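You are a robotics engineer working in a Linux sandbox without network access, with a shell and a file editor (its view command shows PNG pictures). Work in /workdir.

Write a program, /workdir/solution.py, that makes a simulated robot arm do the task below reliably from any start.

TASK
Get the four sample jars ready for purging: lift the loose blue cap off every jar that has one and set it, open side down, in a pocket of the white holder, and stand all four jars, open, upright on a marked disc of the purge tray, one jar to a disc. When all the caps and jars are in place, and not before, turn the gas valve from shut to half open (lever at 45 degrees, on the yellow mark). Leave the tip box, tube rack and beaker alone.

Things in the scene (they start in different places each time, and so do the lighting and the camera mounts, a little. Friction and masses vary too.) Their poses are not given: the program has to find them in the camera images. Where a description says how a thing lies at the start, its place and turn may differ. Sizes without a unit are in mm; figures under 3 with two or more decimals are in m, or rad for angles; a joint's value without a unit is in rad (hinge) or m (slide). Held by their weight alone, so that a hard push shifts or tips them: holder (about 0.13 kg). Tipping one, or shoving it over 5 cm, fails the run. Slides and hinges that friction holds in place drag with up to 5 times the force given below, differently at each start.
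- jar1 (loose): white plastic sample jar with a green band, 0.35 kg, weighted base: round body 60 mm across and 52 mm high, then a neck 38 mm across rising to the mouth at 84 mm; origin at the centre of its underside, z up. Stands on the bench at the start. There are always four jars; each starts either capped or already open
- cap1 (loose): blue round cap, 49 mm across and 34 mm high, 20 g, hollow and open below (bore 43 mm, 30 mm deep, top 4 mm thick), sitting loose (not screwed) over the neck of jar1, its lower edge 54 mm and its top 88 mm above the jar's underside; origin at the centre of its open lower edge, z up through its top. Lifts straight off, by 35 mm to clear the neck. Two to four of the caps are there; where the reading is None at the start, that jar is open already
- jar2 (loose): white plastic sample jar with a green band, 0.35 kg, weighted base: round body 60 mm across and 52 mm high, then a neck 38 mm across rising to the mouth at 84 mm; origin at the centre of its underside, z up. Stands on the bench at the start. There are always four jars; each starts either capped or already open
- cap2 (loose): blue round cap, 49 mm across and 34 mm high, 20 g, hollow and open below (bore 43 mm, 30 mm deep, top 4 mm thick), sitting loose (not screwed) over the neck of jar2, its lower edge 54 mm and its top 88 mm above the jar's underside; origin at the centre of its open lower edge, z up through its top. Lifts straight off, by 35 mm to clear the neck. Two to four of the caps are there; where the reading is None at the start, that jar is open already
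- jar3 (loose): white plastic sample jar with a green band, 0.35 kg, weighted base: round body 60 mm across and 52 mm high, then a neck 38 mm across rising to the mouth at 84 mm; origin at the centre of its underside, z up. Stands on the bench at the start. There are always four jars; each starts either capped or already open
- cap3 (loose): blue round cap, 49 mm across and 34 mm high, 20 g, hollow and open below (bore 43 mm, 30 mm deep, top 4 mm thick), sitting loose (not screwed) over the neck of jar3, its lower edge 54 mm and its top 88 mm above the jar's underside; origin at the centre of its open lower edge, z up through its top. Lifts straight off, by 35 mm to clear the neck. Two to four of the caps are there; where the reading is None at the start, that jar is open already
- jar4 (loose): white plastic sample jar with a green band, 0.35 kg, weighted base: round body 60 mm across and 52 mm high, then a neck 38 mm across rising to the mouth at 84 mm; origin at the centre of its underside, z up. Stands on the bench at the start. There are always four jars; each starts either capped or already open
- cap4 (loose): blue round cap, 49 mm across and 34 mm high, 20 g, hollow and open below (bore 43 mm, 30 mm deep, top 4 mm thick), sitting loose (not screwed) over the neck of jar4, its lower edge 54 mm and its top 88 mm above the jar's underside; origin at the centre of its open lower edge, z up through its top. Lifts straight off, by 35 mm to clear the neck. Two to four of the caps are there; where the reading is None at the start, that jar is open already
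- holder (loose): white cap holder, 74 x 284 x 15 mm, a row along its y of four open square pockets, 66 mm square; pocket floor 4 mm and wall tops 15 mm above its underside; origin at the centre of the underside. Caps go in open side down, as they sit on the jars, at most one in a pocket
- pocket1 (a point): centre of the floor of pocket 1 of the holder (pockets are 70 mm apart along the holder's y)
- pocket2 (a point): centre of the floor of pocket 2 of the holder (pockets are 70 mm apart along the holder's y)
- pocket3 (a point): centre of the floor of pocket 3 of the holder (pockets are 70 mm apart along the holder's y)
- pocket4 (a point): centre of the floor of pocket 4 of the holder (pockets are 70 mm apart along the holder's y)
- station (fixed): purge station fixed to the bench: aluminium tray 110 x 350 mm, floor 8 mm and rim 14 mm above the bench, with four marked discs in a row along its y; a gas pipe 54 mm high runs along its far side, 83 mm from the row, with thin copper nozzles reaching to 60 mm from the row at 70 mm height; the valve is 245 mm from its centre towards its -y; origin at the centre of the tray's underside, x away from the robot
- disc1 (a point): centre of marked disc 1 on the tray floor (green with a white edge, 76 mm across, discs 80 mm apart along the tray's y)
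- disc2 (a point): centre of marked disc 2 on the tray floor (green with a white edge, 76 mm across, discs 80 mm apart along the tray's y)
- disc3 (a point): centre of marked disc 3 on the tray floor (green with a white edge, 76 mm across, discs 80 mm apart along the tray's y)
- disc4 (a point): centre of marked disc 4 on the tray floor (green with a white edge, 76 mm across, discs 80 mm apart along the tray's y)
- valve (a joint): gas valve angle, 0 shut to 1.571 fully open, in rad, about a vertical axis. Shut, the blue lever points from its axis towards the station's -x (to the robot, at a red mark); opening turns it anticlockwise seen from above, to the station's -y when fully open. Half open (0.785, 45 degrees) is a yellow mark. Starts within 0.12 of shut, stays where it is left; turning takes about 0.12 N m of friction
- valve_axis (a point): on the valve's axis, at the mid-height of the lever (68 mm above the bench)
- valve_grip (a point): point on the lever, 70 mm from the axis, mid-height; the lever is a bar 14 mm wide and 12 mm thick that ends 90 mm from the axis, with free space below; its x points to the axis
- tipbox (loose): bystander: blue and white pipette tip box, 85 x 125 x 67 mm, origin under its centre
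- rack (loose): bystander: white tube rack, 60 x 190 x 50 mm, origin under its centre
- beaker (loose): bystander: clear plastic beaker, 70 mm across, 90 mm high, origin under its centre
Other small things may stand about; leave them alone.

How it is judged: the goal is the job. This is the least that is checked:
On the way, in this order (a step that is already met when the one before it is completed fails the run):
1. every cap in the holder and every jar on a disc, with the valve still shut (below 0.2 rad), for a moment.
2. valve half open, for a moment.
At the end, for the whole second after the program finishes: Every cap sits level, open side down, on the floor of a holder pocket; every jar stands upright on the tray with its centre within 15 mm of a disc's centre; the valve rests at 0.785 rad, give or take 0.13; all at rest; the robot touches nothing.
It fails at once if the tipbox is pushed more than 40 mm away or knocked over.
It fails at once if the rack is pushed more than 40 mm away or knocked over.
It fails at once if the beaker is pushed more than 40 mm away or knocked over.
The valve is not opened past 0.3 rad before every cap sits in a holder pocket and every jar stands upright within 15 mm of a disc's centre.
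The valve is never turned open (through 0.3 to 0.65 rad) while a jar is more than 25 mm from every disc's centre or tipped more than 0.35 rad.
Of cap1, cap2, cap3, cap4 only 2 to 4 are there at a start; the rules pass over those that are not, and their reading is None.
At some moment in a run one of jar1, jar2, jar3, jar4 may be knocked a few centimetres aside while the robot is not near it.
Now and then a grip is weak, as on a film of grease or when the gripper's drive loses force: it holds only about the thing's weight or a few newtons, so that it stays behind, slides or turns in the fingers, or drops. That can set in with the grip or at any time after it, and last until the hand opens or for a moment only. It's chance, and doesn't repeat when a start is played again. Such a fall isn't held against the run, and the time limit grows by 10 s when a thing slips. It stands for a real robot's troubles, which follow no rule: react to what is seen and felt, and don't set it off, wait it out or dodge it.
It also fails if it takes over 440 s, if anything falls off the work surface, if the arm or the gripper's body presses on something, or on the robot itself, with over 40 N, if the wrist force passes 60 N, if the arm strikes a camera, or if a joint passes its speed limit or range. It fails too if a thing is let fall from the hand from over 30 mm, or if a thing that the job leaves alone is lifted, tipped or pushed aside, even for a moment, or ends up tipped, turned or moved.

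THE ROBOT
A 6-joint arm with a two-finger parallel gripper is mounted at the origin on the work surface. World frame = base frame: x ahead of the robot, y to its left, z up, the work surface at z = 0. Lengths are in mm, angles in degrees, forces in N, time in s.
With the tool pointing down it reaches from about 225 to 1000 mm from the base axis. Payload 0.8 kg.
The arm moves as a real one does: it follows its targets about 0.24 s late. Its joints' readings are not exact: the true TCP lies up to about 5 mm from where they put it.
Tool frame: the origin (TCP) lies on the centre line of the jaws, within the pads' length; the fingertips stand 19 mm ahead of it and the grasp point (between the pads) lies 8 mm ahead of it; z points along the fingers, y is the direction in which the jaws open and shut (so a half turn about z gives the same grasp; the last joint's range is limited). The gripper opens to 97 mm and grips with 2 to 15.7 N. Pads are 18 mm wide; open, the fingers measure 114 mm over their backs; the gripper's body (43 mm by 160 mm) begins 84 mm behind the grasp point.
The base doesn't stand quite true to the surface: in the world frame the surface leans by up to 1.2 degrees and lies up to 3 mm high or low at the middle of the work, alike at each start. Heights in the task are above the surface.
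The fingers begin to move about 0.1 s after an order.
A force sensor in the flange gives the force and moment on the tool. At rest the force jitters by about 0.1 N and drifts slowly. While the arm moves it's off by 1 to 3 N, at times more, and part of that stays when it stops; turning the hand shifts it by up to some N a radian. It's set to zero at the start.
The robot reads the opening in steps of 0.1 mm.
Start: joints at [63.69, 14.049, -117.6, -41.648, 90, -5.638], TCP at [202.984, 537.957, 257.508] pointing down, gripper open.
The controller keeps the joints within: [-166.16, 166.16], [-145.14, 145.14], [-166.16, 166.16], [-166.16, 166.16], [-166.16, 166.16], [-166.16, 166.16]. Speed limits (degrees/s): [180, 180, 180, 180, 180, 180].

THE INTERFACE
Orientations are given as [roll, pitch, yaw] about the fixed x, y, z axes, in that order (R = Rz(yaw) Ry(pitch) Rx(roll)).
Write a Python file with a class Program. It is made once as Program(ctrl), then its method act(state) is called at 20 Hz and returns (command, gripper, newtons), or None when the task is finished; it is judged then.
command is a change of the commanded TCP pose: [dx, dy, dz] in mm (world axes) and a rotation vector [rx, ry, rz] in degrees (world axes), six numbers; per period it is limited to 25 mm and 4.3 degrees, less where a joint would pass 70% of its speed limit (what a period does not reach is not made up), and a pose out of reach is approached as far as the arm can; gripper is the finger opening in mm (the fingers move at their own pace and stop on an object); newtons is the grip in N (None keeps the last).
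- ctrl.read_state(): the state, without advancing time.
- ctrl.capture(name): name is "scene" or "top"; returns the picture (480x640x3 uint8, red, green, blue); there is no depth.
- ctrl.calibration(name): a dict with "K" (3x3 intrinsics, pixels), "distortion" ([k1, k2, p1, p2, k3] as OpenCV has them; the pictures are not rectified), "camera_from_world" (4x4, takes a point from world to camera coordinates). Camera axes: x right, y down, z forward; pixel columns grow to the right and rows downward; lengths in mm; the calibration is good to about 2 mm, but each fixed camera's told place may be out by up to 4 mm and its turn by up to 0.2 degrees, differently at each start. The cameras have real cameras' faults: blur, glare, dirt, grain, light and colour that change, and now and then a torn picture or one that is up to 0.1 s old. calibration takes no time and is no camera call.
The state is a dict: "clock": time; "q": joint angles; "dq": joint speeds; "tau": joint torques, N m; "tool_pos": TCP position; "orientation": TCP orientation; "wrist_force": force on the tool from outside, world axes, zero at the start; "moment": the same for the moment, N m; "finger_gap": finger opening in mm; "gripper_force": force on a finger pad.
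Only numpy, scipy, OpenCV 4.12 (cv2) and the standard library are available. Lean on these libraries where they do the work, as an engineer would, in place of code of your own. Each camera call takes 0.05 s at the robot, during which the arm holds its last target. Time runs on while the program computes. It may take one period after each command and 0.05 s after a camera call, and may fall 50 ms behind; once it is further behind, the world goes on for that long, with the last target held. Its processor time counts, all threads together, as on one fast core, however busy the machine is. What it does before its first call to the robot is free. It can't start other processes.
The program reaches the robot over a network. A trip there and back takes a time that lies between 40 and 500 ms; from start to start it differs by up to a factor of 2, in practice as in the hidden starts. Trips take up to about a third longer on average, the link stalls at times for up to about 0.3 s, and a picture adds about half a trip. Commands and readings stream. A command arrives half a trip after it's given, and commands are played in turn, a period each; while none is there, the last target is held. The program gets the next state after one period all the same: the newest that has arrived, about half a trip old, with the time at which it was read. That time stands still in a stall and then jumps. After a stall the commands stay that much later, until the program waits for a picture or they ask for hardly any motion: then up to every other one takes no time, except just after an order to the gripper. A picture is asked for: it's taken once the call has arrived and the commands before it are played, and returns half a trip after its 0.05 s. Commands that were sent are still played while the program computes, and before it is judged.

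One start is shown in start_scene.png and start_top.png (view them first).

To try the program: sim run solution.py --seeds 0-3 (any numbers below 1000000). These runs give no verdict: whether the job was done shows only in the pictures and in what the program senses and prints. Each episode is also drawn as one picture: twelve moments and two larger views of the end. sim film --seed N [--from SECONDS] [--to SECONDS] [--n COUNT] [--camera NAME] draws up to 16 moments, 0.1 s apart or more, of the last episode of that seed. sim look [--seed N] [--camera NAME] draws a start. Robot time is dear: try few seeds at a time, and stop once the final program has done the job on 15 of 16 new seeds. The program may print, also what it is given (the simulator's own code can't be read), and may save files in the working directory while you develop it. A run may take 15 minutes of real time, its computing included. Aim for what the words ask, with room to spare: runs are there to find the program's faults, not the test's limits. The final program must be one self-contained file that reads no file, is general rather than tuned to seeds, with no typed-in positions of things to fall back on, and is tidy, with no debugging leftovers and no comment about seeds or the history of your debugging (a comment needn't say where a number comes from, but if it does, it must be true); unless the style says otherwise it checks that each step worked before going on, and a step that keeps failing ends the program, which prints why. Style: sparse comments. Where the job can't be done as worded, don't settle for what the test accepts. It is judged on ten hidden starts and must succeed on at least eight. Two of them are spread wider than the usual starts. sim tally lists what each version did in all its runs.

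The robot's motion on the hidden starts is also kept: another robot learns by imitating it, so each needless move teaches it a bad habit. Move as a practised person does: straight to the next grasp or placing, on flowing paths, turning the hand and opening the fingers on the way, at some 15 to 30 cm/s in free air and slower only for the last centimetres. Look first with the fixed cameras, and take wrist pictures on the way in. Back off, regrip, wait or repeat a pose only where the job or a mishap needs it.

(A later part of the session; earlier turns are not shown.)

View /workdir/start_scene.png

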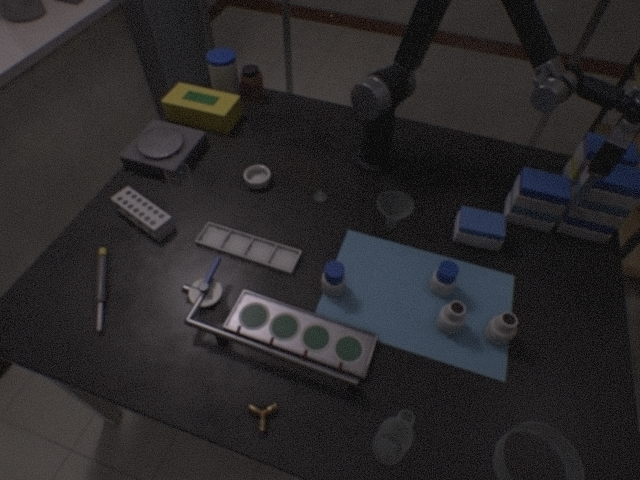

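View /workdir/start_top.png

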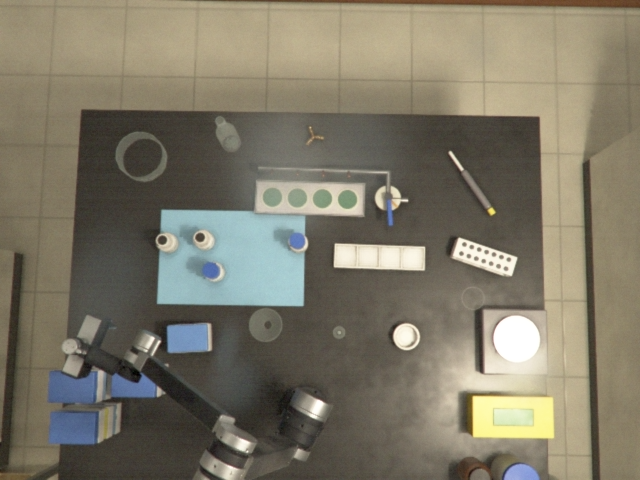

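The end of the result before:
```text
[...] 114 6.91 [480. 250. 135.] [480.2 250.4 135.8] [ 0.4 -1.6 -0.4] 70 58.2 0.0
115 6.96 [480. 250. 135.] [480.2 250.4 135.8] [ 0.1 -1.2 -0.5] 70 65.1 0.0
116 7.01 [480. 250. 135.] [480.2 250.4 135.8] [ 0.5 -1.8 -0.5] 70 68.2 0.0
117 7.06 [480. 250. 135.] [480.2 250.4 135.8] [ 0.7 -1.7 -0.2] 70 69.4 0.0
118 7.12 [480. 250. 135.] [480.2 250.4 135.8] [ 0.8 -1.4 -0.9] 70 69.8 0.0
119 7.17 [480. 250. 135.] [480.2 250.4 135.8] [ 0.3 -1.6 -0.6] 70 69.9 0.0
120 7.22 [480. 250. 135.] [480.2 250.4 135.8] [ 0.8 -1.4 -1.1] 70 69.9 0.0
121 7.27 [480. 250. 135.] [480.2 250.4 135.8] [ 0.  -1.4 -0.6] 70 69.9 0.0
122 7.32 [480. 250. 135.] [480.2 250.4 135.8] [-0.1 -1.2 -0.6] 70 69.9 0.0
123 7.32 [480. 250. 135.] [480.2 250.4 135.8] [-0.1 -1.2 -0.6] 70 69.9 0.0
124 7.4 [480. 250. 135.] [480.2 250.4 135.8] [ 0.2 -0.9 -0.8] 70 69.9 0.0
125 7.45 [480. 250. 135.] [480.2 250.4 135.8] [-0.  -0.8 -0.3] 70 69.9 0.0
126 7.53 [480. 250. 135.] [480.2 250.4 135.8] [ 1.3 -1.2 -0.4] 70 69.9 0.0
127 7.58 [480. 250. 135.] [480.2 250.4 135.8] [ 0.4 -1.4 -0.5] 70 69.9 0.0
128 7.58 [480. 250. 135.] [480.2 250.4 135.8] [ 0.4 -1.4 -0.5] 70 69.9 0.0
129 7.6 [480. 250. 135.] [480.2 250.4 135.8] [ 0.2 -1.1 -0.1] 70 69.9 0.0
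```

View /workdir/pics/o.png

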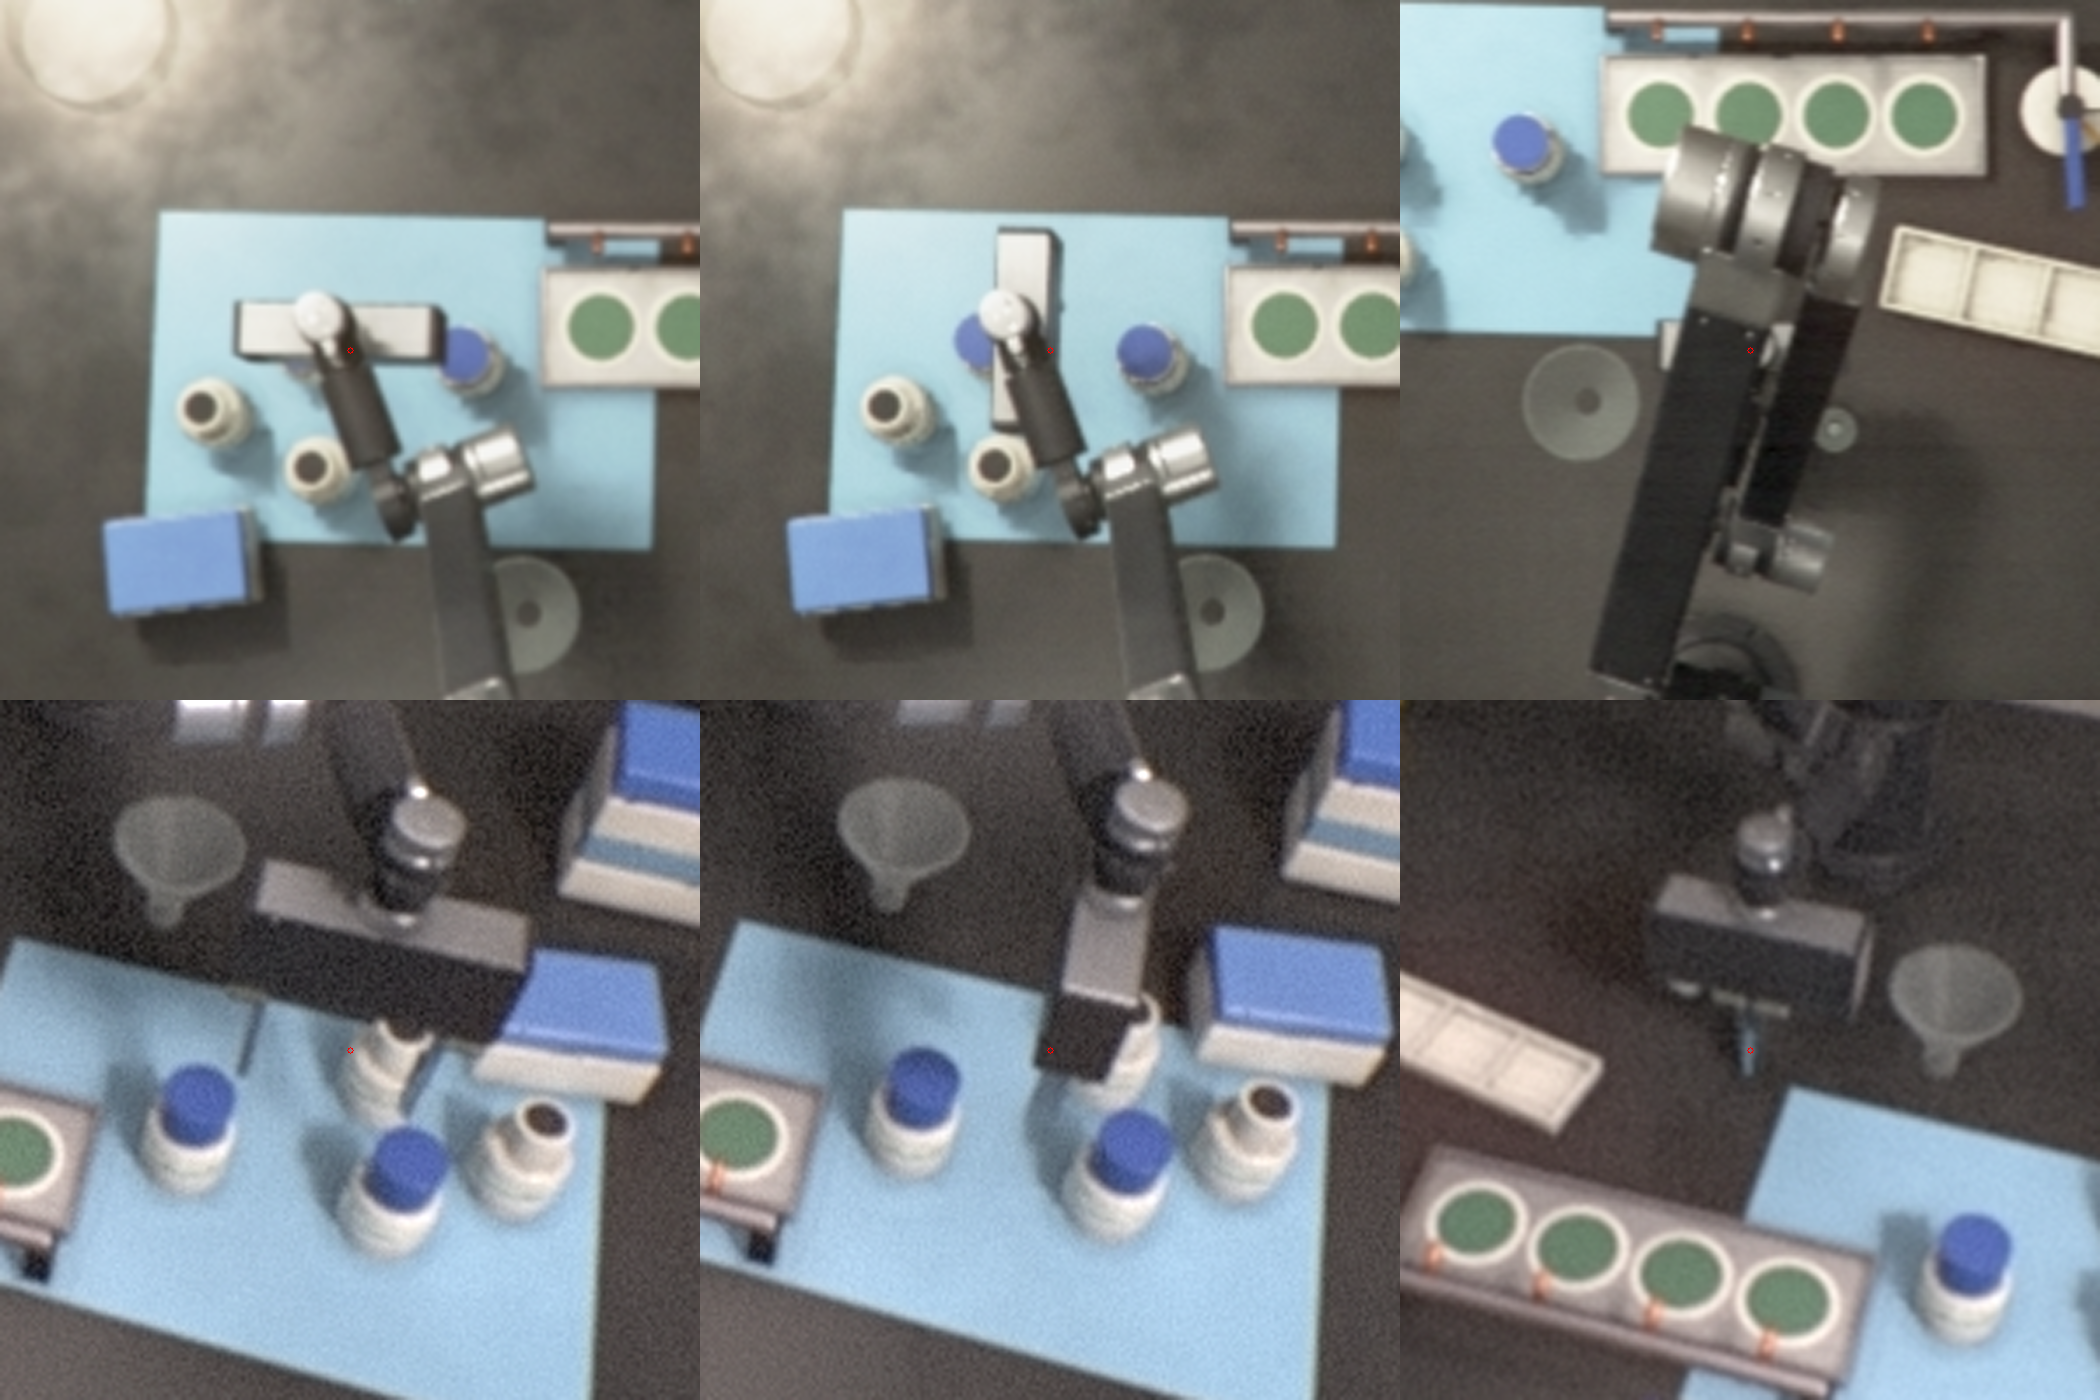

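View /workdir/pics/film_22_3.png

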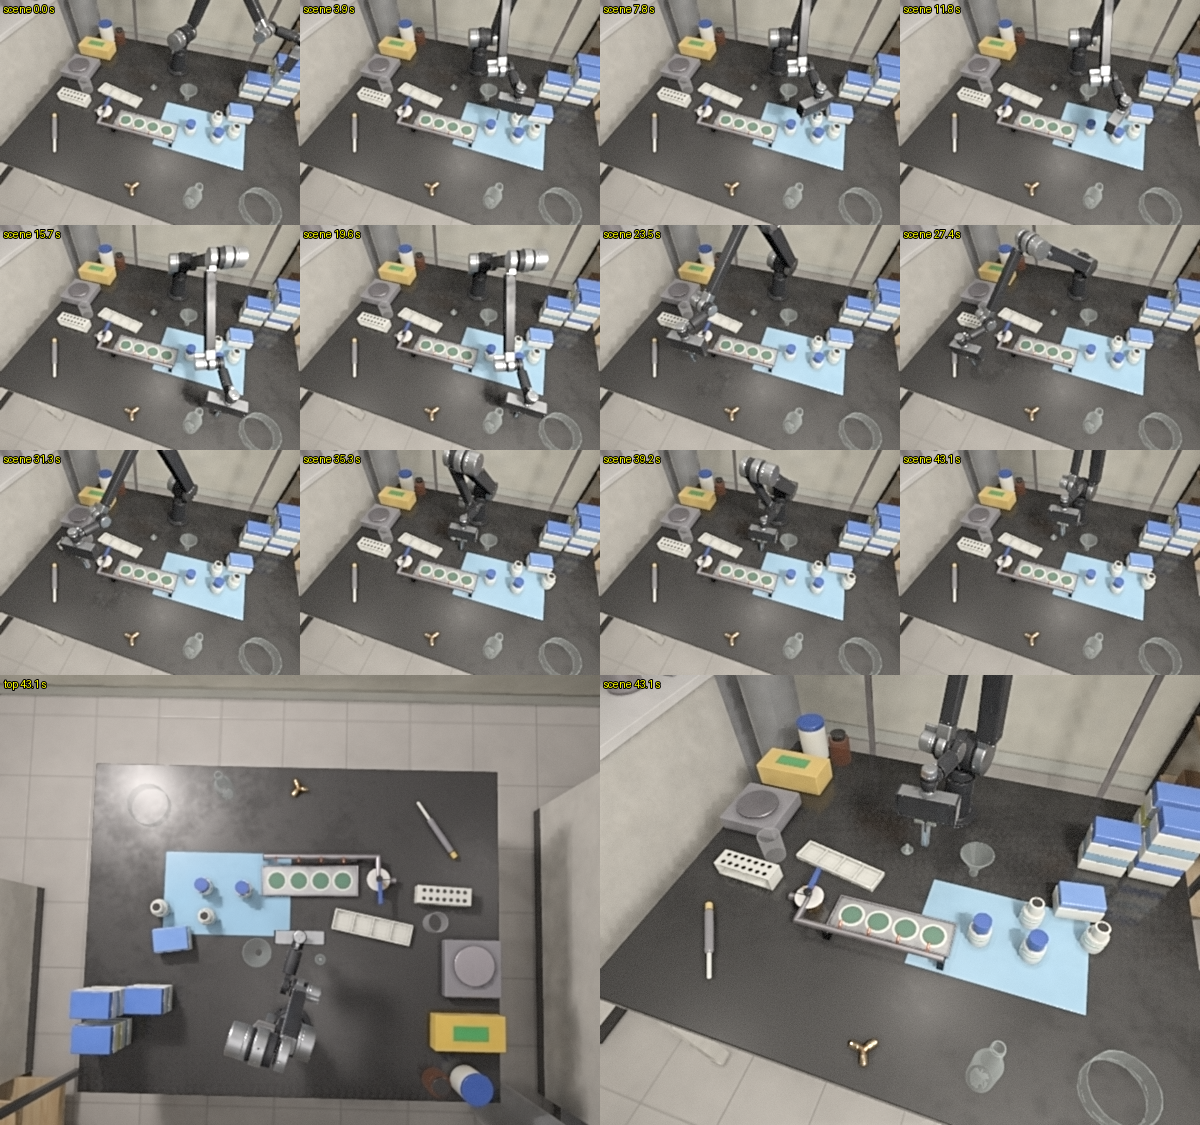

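```bash
cd /workdir; cat > vis.py <<'E'
import cv2
import numpy as np
from scipy import ndimage, optimize
from scipy.spatial.transform import Rotation

BENCH = np.array([-0.00066, -0.00706, -1.57])

def bench_z(x, y):
    return BENCH[0] * x + BENCH[1] * y + BENCH[2]

def unit(angle):
    return np.stack([np.cos(angle), np.sin(angle)], -1)

class Outline:
    """Points on the edge of an upright solid, with outward normals, and the colour cue that marks its inside."""
    def __init__(self, cue, points, normals, top, bottom=None, reach=5.0, out=None):
        self.cue, self.points, self.normals = cue, np.float32(points), np.float32(normals)
        self.top, self.bottom, self.reach = top, top if bottom is None else bottom, reach
        self.out = out or reach

def circles(radius, count, centres=((0, 0),)):
    normals = unit((np.arange(count) + 0.5) * 2 * np.pi / count)
    return np.vstack([c + radius * normals for c in np.array(centres)]), np.tile(normals, (len(centres), 1))

def edges(half_x, half_y, xs, ys):
    rows = [(s * half_x, y, s, 0) for y in ys for s in (-1, 1)] + [(x, s * half_y, 0, s) for x in xs for s in (-1, 1)]
    return np.hsplit(np.array(rows, float), 2)

DISCS = np.array([[0, y] for y in (-120, -40, 40, 120)], float)
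CAP = Outline("blue", *circles(24.5, 20), 88, 54)
MOUTH = Outline("dark", *circles(14.5, 16), 84, reach=5, out=2.5)
DISC_ROW = Outline("green", *circles(30, 8, DISCS), 8, reach=8)
HOLDER = Outline("white", *edges(37, 142, (-24, -8, 8, 24), np.linspace(-130, 130, 10)), 15, reach=9)

class Camera:
    def __init__(self, cal):
        self.K = np.array(cal["K"], float)
        self.pose = np.array(cal["camera_from_world"], float)
        self.maps = cv2.initUndistortRectifyMap(self.K, np.array(cal["distortion"], float), None, self.K, (640, 480), cv2.CV_32FC1)
        self.correct(np.zeros(6))

    def correct(self, error):
        R = Rotation.from_rotvec(error[3:], degrees=True).as_matrix() @ self.pose[:3, :3]
        self.place = error[:3] - self.pose[:3, :3].T @ self.pose[:3, 3]
        shear = np.eye(4)
        shear[2, [0, 1, 3]] = BENCH
        self.P = self.K @ np.c_[R, -R @ self.place] @ shear

    def project(self, points):
        points = np.asarray(points, np.float32)
        return cv2.perspectiveTransform(points.reshape(-1, 1, 3), self.P).reshape(points.shape[:-1] + (2,))

class View:
    def __init__(self, camera, picture):
        self.camera = camera
        image = cv2.GaussianBlur(cv2.remap(picture.astype(np.float32), *camera.maps, cv2.INTER_LINEAR), (0, 0), 0.7)
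        r, g, b = cv2.split(image)
        grey = (r + g + b) / 3
        level = cv2.GaussianBlur(grey, (0, 0), 2) + 25
        wide = cv2.blur(grey, (13, 13)) + 10
        self.cues = {"blue": (b + 0.4 * r - 1.4 * g) / level / 0.3, "green": (g - 0.6 * r - 0.4 * b) / level / 0.12,
                     "dark": -grey / wide / 0.35, "white": r / wide / 0.35}

    def contrast(self, shape, poses, reach=None):
        poses = np.atleast_2d(np.float32(poses))
        turn = np.exp(1j * poses[:, 2:3]).astype(np.complex64)
        edge = poses[:, :1] + 1j * poses[:, 1:2] + turn * shape.points.view(np.complex64).T
        normal = turn * shape.normals.view(np.complex64).T
        facing = ((complex(*self.camera.place[:2]) - edge) * normal.conj()).real > 0
        z = np.where(facing, np.float32(shape.bottom), np.float32(shape.top))
        values = []
        for step in (-(reach or shape.reach), reach or shape.out):
            p = edge + step * normal
            uv = self.camera.project(np.stack([p.real, p.imag, z], -1))
            values.append(cv2.remap(self.cues[shape.cue], uv, None, cv2.INTER_LINEAR))
        return values[0] - values[1]

    def score(self, shape, poses):
        poses = np.atleast_2d(poses)
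        out = []
        for part in np.array_split(poses, len(poses) // 8000 + 1):
            d = np.tanh(self.contrast(shape, part))
            out.append(d.mean(1) - 0.7 * d.std(1))
        return np.concatenate(out)

    def refine(self, shape, pose, turn=False):
        pose = np.array(pose, float)
        for step, reach in ((2.0, 4.0), (0.7, 3.0), (0.25, 3.0)):
            span = np.arange(-3, 4) * step
            trials = pose + grid(span, span, span / 120 if turn else [0])
            pose = trials[np.argmax(np.tanh(self.contrast(shape, trials, reach) / 2).sum(1))]
        return pose

def grid(*axes):
    return np.stack(np.meshgrid(*axes, indexing="ij"), -1).reshape(-1, len(axes))

def peaks(poses, scores, apart, count):
    found, scores = [], scores.copy()
    for _ in range(count):
        best = np.argmax(scores)
        found.append((scores[best], poses[best]))
        scores[np.linalg.norm(poses[:, :2] - poses[best, :2], axis=1) < apart] = -np.inf
    return found
E
cat > t1.py <<'E'
import pickle,glob,time
from vis import *
np.set_printoptions(precision=1,suppress=True,linewidth=200)
cv2.setNumThreads(1)
fs=sorted(glob.glob('data/*.pkl'))
D=[]
for i,f in enumerate(fs):
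    d=pickle.load(open(f,'rb'))
    t0=time.time()
    V=[View(Camera(d[n+'_cal']),d[n][0]) for n in('top','scene')]
    t1=time.time()
    G=grid(np.arange(250,850,4.),np.arange(-450,600,4.),[0])
    res=[]
    for nm,sh in(('cap',CAP),('mouth',MOUTH)):
        S=[v.score(sh,G).reshape(150,-1) for v in V]
        M=[ndimage.maximum_filter(s,5) for s in S]
        s=(S[0]+M[1]).ravel()/2
        for sc,p in peaks(G,s,40,5): res.append((sc,nm,sh,p))
    res.sort(key=lambda r:-r[0]); t2=time.time()
    print('==',i,f)
    for k,(sc,nm,sh,p) in enumerate(res[:6]):
        a=V[0].refine(sh,p); L=a+grid(*[np.arange(-14,15,2.)]*2,[0]); b=V[1].refine(sh,L[np.argmax(V[1].score(sh,L))])
        print('  ',nm,'%.2f'%sc,a[:2],(b-a)[:2],'%.2f %.2f'%(V[0].score(sh,a)[0],V[1].score(sh,b)[0]))
        if k<4: D.append((i,nm,*a[:2],*(b-a)[:2]))
    t3=time.time()
    G=grid(np.arange(300,850,10.),np.arange(-400,300,10.),np.radians(np.arange(-40,41,5.)))
    for nm,sh in(('row',DISC_ROW),('holder',HOLDER)):
        s=(V[0].score(sh,G)+V[1].score(sh,G))/2
        pk=peaks(G,s,60,2); p=pk[0][1]
        a=V[0].refine(sh,V[0].refine(sh,p,True),True);b=V[1].refine(sh,V[1].refine(sh,p,True),True)
        print('  ',nm,'%.2f (%.2f)'%(pk[0][0],pk[1][0]),a*[1,1,57.3],(b-a)*[1,1,57.3],'%.2f %.2f'%(V[0].score(sh,a)[0],V[1].score(sh,b)[0]))
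        D.append((i,nm,*a[:2],*(b-a)[:2]))
    if i==0: print(t1-t0,t2-t1,t3-t2,time.time()-t3)
for nm in('cap','mouth','row','holder'):
    A=np.array([x[2:] for x in D if x[1]==nm]); print(nm,A.mean(0),A.std(0),A.min(0),A.max(0))
E
OMP_NUM_THREADS=1 python3 t1.py
```

```text
== 0 data/p00.pkl
   mouth 0.72 [532.5 288.9] [-9.8 -1.8] 0.72 0.79
   mouth 0.51 [ 663.5 -273.3] [2.  4.7] 0.56 0.48
   cap 0.49 [630.9 328. ] [-11.8  -4. ] 0.70 0.38
   cap 0.44 [568.8 439.6] [-11.   -2.7] 0.64 0.29
   cap 0.43 [437.8 200.7] [-11.6  -2.2] 0.52 0.41
   mouth 0.33 [ 767.8 -178.8] [13.3  3.2] 0.26 0.34
   row 0.65 (0.31) [693.5 -31.6  -6.8] [-7.3 -1.5  0. ] 0.83 0.75
   holder 0.46 (0.14) [ 486.  -103.3   -1. ] [-10.   -2.7   0.2] 0.54 0.54
0.02622389793395996 0.09977126121520996 0.007383823394775391 0.2665977478027344
== 1 data/p01.pkl
   mouth 0.91 [450.4 172. ] [-5.3  2.2] 0.94 0.92
   cap 0.59 [487.6  27.1] [-9.4  1.6] 0.66 0.53
   cap 0.56 [419.1 374.7] [-9.6  1.1] 0.59 0.56
   cap 0.54 [544.2 348.9] [-6.2  1.3] 0.59 0.52
   mouth 0.48 [ 581.4 -250.2] [ 7.3 12.8] 0.70 0.35
   mouth 0.29 [ 645.9 -189.2] [-10.7  -3.1] 0.25 0.25
   row 0.60 (0.35) [607.3  -6.6  -5.1] [-5.6  2.6 -0.4] 0.85 0.66
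   holder 0.59 (0.28) [ 389.3 -216.9  -13.4] [-4.5  7.4  0.3] 0.88 0.76
== 2 data/p02.pkl
   cap 0.41 [527.  164.7] [ 7.5 -8.8] 0.57 0.31
   cap 0.40 [523.3 286.8] [ 6.2 -9.8] 0.60 0.25
   cap 0.39 [377.1 283.6] [ 3.8 -9.5] 0.58 0.24
   cap 0.39 [504.8 423.9] [  8.7 -10.2] 0.58 0.23
   mouth 0.31 [677.9 -95.3] [18.9 -2.7] 0.44 0.37
   mouth 0.29 [621.1 -85.3] [ 4.7 -5.3] 0.19 0.28
   row 0.50 (0.22) [654.2 147.9   6.3] [ 6.2 -8.2 -0.1] 0.83 0.56
   holder 0.54 (0.09) [ 514.7 -212.3   -6.6] [ 7.8 -6.8  0.1] 0.82 0.63
== 3 data/p03.pkl
   mouth 0.91 [384.2 303.3] [2.  3.3] 0.92 0.94
   mouth 0.87 [434.  401.3] [1.1 3.6] 0.90 0.90
   mouth 0.53 [ 526.4 -306.7] [15.3 13.1] 0.62 0.58
   cap 0.52 [494.4 320. ] [-0.4  2.7] 0.53 0.51
   cap 0.52 [486.4 176.2] [0.2 2.4] 0.61 0.49
   mouth 0.33 [ 586.7 -229.7] [  1.5 -15.3] 0.33 0.29
   row 0.70 (0.43) [524.2 -62.5   1.3] [-0.3  3.7  0.5] 0.84 0.76
   holder 0.62 (0.17) [ 360.6 -291.8  -11.3] [ 2.1  6.4 -0.1] 0.84 0.68
== 4 data/q002a8354.pkl
   cap 0.50 [479.2 264.7] [5.2 7.4] 0.67 0.32
   cap 0.50 [398.2 196.7] [4.1 6.2] 0.68 0.32
   cap 0.48 [461.6 117.5] [8.7 8.5] 0.67 0.25
   cap 0.41 [423.8 395.6] [7.9 6.6] 0.67 0.19
   mouth 0.30 [ 592.  -184.7] [-13.9  -8.8] 0.56 0.05
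   mouth 0.24 [ 636.5 -205.6] [ 7.5 -1.4] 0.26 0.13
   row 0.56 (0.36) [602.5  56.6  -2.1] [ 5.9 10.1  0.3] 0.83 0.68
   holder 0.45 (0.11) [ 430.7 -275.1    1.7] [ 5.8 11.8  0.2] 0.76 0.58
== 5 data/q002e9bc9.pkl
   cap 0.45 [648.7 272.4] [ 3.2 -2.4] 0.44 0.45
   cap 0.45 [569.3  52.6] [ 2.  -1.3] 0.53 0.37
   cap 0.44 [480.5 310. ] [ 1.5 -3.3] 0.41 0.46
   cap 0.31 [388.7 308.2] [-2.7 -2.7] 0.11 0.51
   mouth 0.28 [ 257.9 -261.6] [11.4 -8.4] 0.07 0.36
   mouth 0.25 [610.   69.7] [ -8.5 -15.4] 0.26 0.19
   row 0.59 (0.30) [678.    1.6  -6.4] [ 4.5 -0.4  0. ] 0.72 0.59
   holder 0.11 (0.05) [415.4 -92.2 -12.1] [ 4.  -0.2  0.2] 0.32 -0.15
== 6 data/q00329383.pkl
   cap 0.54 [633.3 283.1] [ 6.9 -7.1] 0.70 0.40
   cap 0.53 [449.6  80. ] [ 7.5 -6. ] 0.66 0.42
   cap 0.50 [445.3 174.7] [ 8.8 -6.8] 0.62 0.39
   mouth 0.42 [ 625.1 -284.9] [15.8  2.7] 0.57 0.57
   cap 0.41 [433.2 312.4] [ 7.6 -7.2] 0.58 0.27
   mouth 0.31 [ 591.1 -328.4] [-11.   15.4] 0.42 -0.01
   row 0.52 (0.24) [628.5 -41.   -1.6] [11.1 -6.3  0.1] 0.85 0.61
   holder 0.39 (0.10) [ 465.1 -144.9   -2.9] [10.8 -4.4  0.4] 0.92 0.70
== 7 data/q0036b0e2.pkl
   mouth 0.84 [391.3 384.4] [ 4.2 -2.4] 0.89 0.85
   cap 0.55 [409.6 116. ] [ 2. -4.] 0.65 0.49
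   cap 0.54 [481.6 363.8] [ 3.3 -4.4] 0.63 0.48
   cap 0.51 [444.7 200.7] [ 3.8 -4.6] 0.62 0.45
   mouth 0.29 [ 541.1 -245.8] [15.8  4.7] 0.27 0.41
   mouth 0.27 [ 576.9 -343.6] [  9.8 -14.8] 0.00 0.56
   row 0.66 (0.40) [569.8  -4.7  -5.9] [ 4.2 -2.6 -0.4] 0.79 0.74
   holder 0.51 (0.15) [418.  -99.   -7.7] [ 3.6 -1.3 -0. ] 0.66 0.61
== 8 data/q0037681d.pkl
   mouth 0.68 [397.8 390. ] [-7.6  1.1] 0.59 0.79
   mouth 0.53 [ 669.3 -209.7] [ 5.8 10.2] 0.59 0.51
   cap 0.35 [435.2 197.1] [-7.5  2.2] 0.32 0.40
   mouth 0.31 [ 724.6 -181.3] [ 5.2 13.6] 0.21 0.20
   cap 0.30 [493.1 361.1] [-8.2  1.1] 0.25 0.37
   cap 0.26 [527.5 268.7] [-4.5  1.8] 0.34 0.19
   row 0.68 (0.37) [656.5  34.7   3.8] [-7.   2.3  0.2] 0.89 0.81
   holder 0.56 (0.14) [ 532.7 -148.9    3. ] [-5.8  3.9  0. ] 0.78 0.61
== 9 data/q003b99ce.pkl
   cap 0.54 [445.3  33.8] [-7.8 -3.2] 0.61 0.48
   mouth 0.48 [ 603.8 -216. ] [7.3 7.6] 0.51 0.52
   cap 0.47 [467.4 148.9] [-4.1 -1.1] 0.54 0.41
   cap 0.47 [500.2 305.3] [-4.7 -2. ] 0.48 0.45
   cap 0.40 [529.8 395.2] [-3.2 -2.7] 0.39 0.41
   mouth 0.27 [ 664.2 -197.6] [ 3.9 16.2] 0.32 0.09
   row 0.74 (0.38) [619.   28.   -3.3] [-4.6 -0.9  0.4] 0.87 0.82
   holder 0.64 (0.16) [ 407.3 -180.7  -14.1] [-4.2  1.1 -0.1] 0.88 0.78
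== 10 data/q00400b24.pkl
   cap 0.55 [604.2 398.5] [ 1.  -1.3] 0.69 0.42
   cap 0.48 [495.1 440.2] [ 4.2 -2.5] 0.54 0.43
   cap 0.45 [573.8 144.2] [4.  0.9] 0.63 0.31
   mouth 0.40 [ 656.  -174.5] [12.5  7.5] 0.49 0.39
   mouth 0.36 [ 708.2 -159.1] [-12.9  -2.4] 0.45 0.26
   cap 0.32 [488.2  28.8] [2.  0.4] 0.35 0.29
   row 0.65 (0.30) [682.2  68.   -5.7] [ 2.7 -0.2  0. ] 0.82 0.62
   holder 0.59 (0.10) [ 479.4 -170.7   -3.4] [ 3.1  1.4 -0.5] 0.67 0.56
== 11 data/q004154df.pkl
   mouth 0.78 [422. 118.] [0.2 2. ] 0.92 0.66
   cap 0.45 [357.3 280. ] [-1.9  0.7] 0.58 0.36
   cap 0.44 [567.3 278. ] [-2.   3.1] 0.57 0.33
   cap 0.44 [467.6 288. ] [-0.6  1.3] 0.57 0.33
   mouth 0.35 [ 656.6 -243.1] [12.   9.3] 0.55 0.25
   mouth 0.30 [ 273.3 -281.1] [  5.4 -15.2] 0.23 0.28
   row 0.70 (0.34) [682.5  -2.7  -6.1] [2.8 3.5 0.1] 0.85 0.67
   holder 0.47 (0.15) [ 424.2 -184.2  -11.2] [2.4 0.9 0.1] 0.78 0.25
== 12 data/q00441f07.pkl
   mouth 0.87 [462.2 113. ] [ 0.  -2.2] 0.87 0.90
   mouth 0.85 [379.1 224. ] [ 1.4 -2.4] 0.84 0.92
   cap 0.49 [598.2 320. ] [-4.5 -1.6] 0.52 0.45
   mouth 0.45 [ 679.4 -225.8] [12.5  5.8] 0.65 0.38
   cap 0.43 [500.6 282. ] [ 0.2 -1.6] 0.45 0.42
   mouth 0.33 [ 737.5 -206.7] [11.6 11.3] 0.26 0.17
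   row 0.68 (0.36) [693.3  17.8  -3.1] [ 2.5 -1.5  0.5] 0.89 0.80
   holder 0.45 (0.18) [524.8 -89.  -13.7] [ 2.2 -1.   0.1] 0.55 0.47
== 13 data/q00443008.pkl
   mouth 0.59 [ 670.2 -231.3] [7.  9.8] 0.59 0.62
   cap 0.54 [576.   12.8] [-5.8  1.2] 0.68 0.45
   cap 0.53 [439.1 417.1] [-1.8  1.8] 0.64 0.44
   cap 0.51 [586.  274.4] [-2.8  1.1] 0.65 0.38
   cap 0.51 [396.  310.6] [-1.6  3.6] 0.65 0.39
   mouth 0.29 [ 716.1 -212.7] [-8.  -2.2] 0.15 0.23
   row 0.63 (0.31) [688.2  12.2  -3.8] [-1.4  2.2  0.1] 0.71 0.65
   holder 0.63 (0.19) [ 442.2 -208.9    1.4] [-3.2  3.6 -0.7] 0.82 0.44
== 14 data/q00524ed1.pkl
   cap 0.54 [362.5 316.7] [ 4.6 -6. ] 0.65 0.42
   cap 0.51 [418.4 208.4] [ 2.  -4.5] 0.64 0.43
   cap 0.51 [474.  363.8] [ 3.4 -4.4] 0.61 0.43
   cap 0.50 [535.8 263.8] [ 3.  -3.3] 0.63 0.42
   mouth 0.43 [ 716.7 -189.1] [-2.6  6.6] 0.48 0.26
   mouth 0.40 [ 653.1 -225.8] [12.7  2.4] 0.48 0.37
   row 0.72 (0.35) [675.2  14.2  -4.7] [ 2.3 -2.7  0.2] 0.82 0.80
   holder 0.41 (0.18) [ 494.9 -187.1  -12.4] [ 2.6 -1.3  0.5] 0.81 0.65
== 15 data/q00543515.pkl
   mouth 0.91 [513.8 199.3] [-4.7 -2.4] 0.91 0.93
   cap 0.61 [469.5 473.1] [-6.2 -4.4] 0.66 0.56
   cap 0.52 [472.9 318.2] [-3.8 -2.5] 0.61 0.45
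   cap 0.47 [352.4 350.9] [-4.1 -2.8] 0.62 0.35
   mouth 0.28 [508.9 464.9] [-9.3 -5.6] 0.18 0.24
   mouth 0.26 [ 660.5 -254. ] [6.2 2.7] 0.42 0.06
   row 0.63 (0.33) [686.9 -14.4  -5.8] [-3.6 -4.2 -0.2] 0.83 0.76
   holder 0.63 (0.25) [ 535.5 -156.7   -3.9] [-4.6 -2.4 -0.2] 0.85 0.54
== 16 data/q005ffc55.pkl
   cap 0.58 [488.    7.8] [-0.5 -0.6] 0.67 0.53
   cap 0.55 [432.2 126.5] [ 3.3 -0.5] 0.65 0.49
   cap 0.54 [519.8 258. ] [ 2.8 -1.5] 0.61 0.51
   cap 0.53 [544.  401.3] [ 2.  -1.5] 0.60 0.51
   mouth 0.34 [ 664.4 -242.7] [14.   7.8] 0.27 0.45
   mouth 0.28 [526.2  -2. ] [-4. 12.] 0.17 0.26
   row 0.65 (0.31) [644.2  -1.5   5. ] [5.  1.2 0.9] 0.67 0.71
   holder 0.68 (0.19) [ 496.4 -229.8   -0.7] [3.6 0.9 0.2] 0.77 0.57
== 17 data/q0062f335.pkl
   mouth 0.71 [476.2 174.7] [4.  4.2] 0.91 0.60
   cap 0.50 [527.8 447.3] [4.7 2.9] 0.65 0.34
   cap 0.44 [442.1 334.9] [4.2 4.9] 0.63 0.26
   mouth 0.43 [ 647.8 -270.2] [12.9 11.3] 0.54 0.46
   cap 0.41 [539.  344.9] [3.5 2. ] 0.61 0.20
   mouth 0.33 [ 282.1 -294.9] [ 3.9 -3.8] 0.13 0.34
   row 0.63 (0.30) [655.2 -27.5  -2. ] [3.5 4.2 0.4] 0.85 0.71
   holder 0.45 (0.12) [511.6 -77.8  -8. ] [ 4.9  4.2 -0.4] 0.67 0.25
== 18 data/q00689a03.pkl
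   mouth 0.83 [470.2 164.4] [2.9 2.7] 0.89 0.80
   mouth 0.75 [624.2 349.2] [2.  3.6] 0.92 0.63
   cap 0.51 [450.2  67.2] [3.3 2.5] 0.66 0.37
   mouth 0.46 [ 576.8 -240.7] [15.3 11.3] 0.54 0.57
   cap 0.43 [497.5 340.6] [0.4 2.5] 0.61 0.25
   mouth 0.30 [ 537.1 -198.2] [18.  -8.7] 0.08 0.53
   row 0.71 (0.36) [598.5   2.5  -5.4] [5.2 2.6 0.5] 0.85 0.72
   holder 0.72 (0.17) [ 458.7 -272.9    1.5] [4.  3.3 0.6] 0.89 0.71
== 19 data/q006dee5c.pkl
   cap 0.61 [632.  299.8] [ 2.2 -0.2] 0.73 0.51
   cap 0.57 [398.6 163.6] [ 0.2 -0.4] 0.68 0.50
   cap 0.56 [487.8 158.9] [4.5 0. ] 0.66 0.45
   cap 0.53 [516.  394.2] [ 6.  -0.4] 0.66 0.43
   mouth 0.41 [ 271.8 -269.9] [ 4.2 -0.4] 0.30 0.47
   mouth 0.32 [ 743.  -216.6] [-6.   0.7] 0.31 0.27
   row 0.60 (0.30) [639.3 -11.1   3.8] [ 4.7  1.1 -0.1] 0.76 0.50
   holder 0.49 (0.15) [427.3 -96.7  -7.5] [5.8 2.2 0. ] 0.78 0.08
cap [489.8 261.2   0.7  -1.3] [ 73.6 122.2   5.3   4.1] [352.4   7.8 -11.8 -10.2] [648.7 473.1   8.8   8.5]
mouth [540.9  27.8   4.3   4.5] [109.7 256.8   7.    5. ] [ 379.1 -306.7   -9.8   -2.4] [724.6 401.3  15.8  13.6]
row [644.    9.    1.5   0.2] [44.7 43.9  4.8  4. ] [524.2 -62.5  -7.3  -8.2] [693.5 147.9  11.1  10.1]
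holder [ 460.7 -171.9    1.5    1.4] [49.7 64.6  5.1  4.2] [ 360.6 -291.8  -10.    -6.8] [535.5 -77.8  10.8  11.8]
```

```bash
cd /workdir; cat > t2.py <<'E'
import pickle
from vis import *
rows=[]
for f in('exp/e3975.pkl','exp/e3054.pkl'):
  log,pics,cal=pickle.load(open(f,'rb'))
  r=[]
  for k in (0,1):
    st,t,s=pics[k]
    for n,im in(('top',t),('scene',s)):
        c=Camera(cal[n]); im=cv2.remap(im,*c.maps,cv2.INTER_CUBIC)
        a=np.arange(120,-120,-.5)
        G=grid(a+480.2,a+250.4,[135.8+3.5+140]).reshape(480,480,3)
        o=cv2.remap(im,c.project(G),None,cv2.INTER_CUBIC)
        o=np.clip(o*(250/np.percentile(o,99.5)),0,255).astype(np.uint8)
        h=(160,43) if k==0 else (43,160)
        cv2.rectangle(o,(240-h[0],240-h[1]),(240+h[0],240+h[1]),(255,0,0)); r.append(o)
  rows.append(np.hstack(r))
cv2.imwrite('pics/o.png',np.vstack(rows)[...,::-1])
E
python3 t2.py
```

View /workdir/pics/o.png

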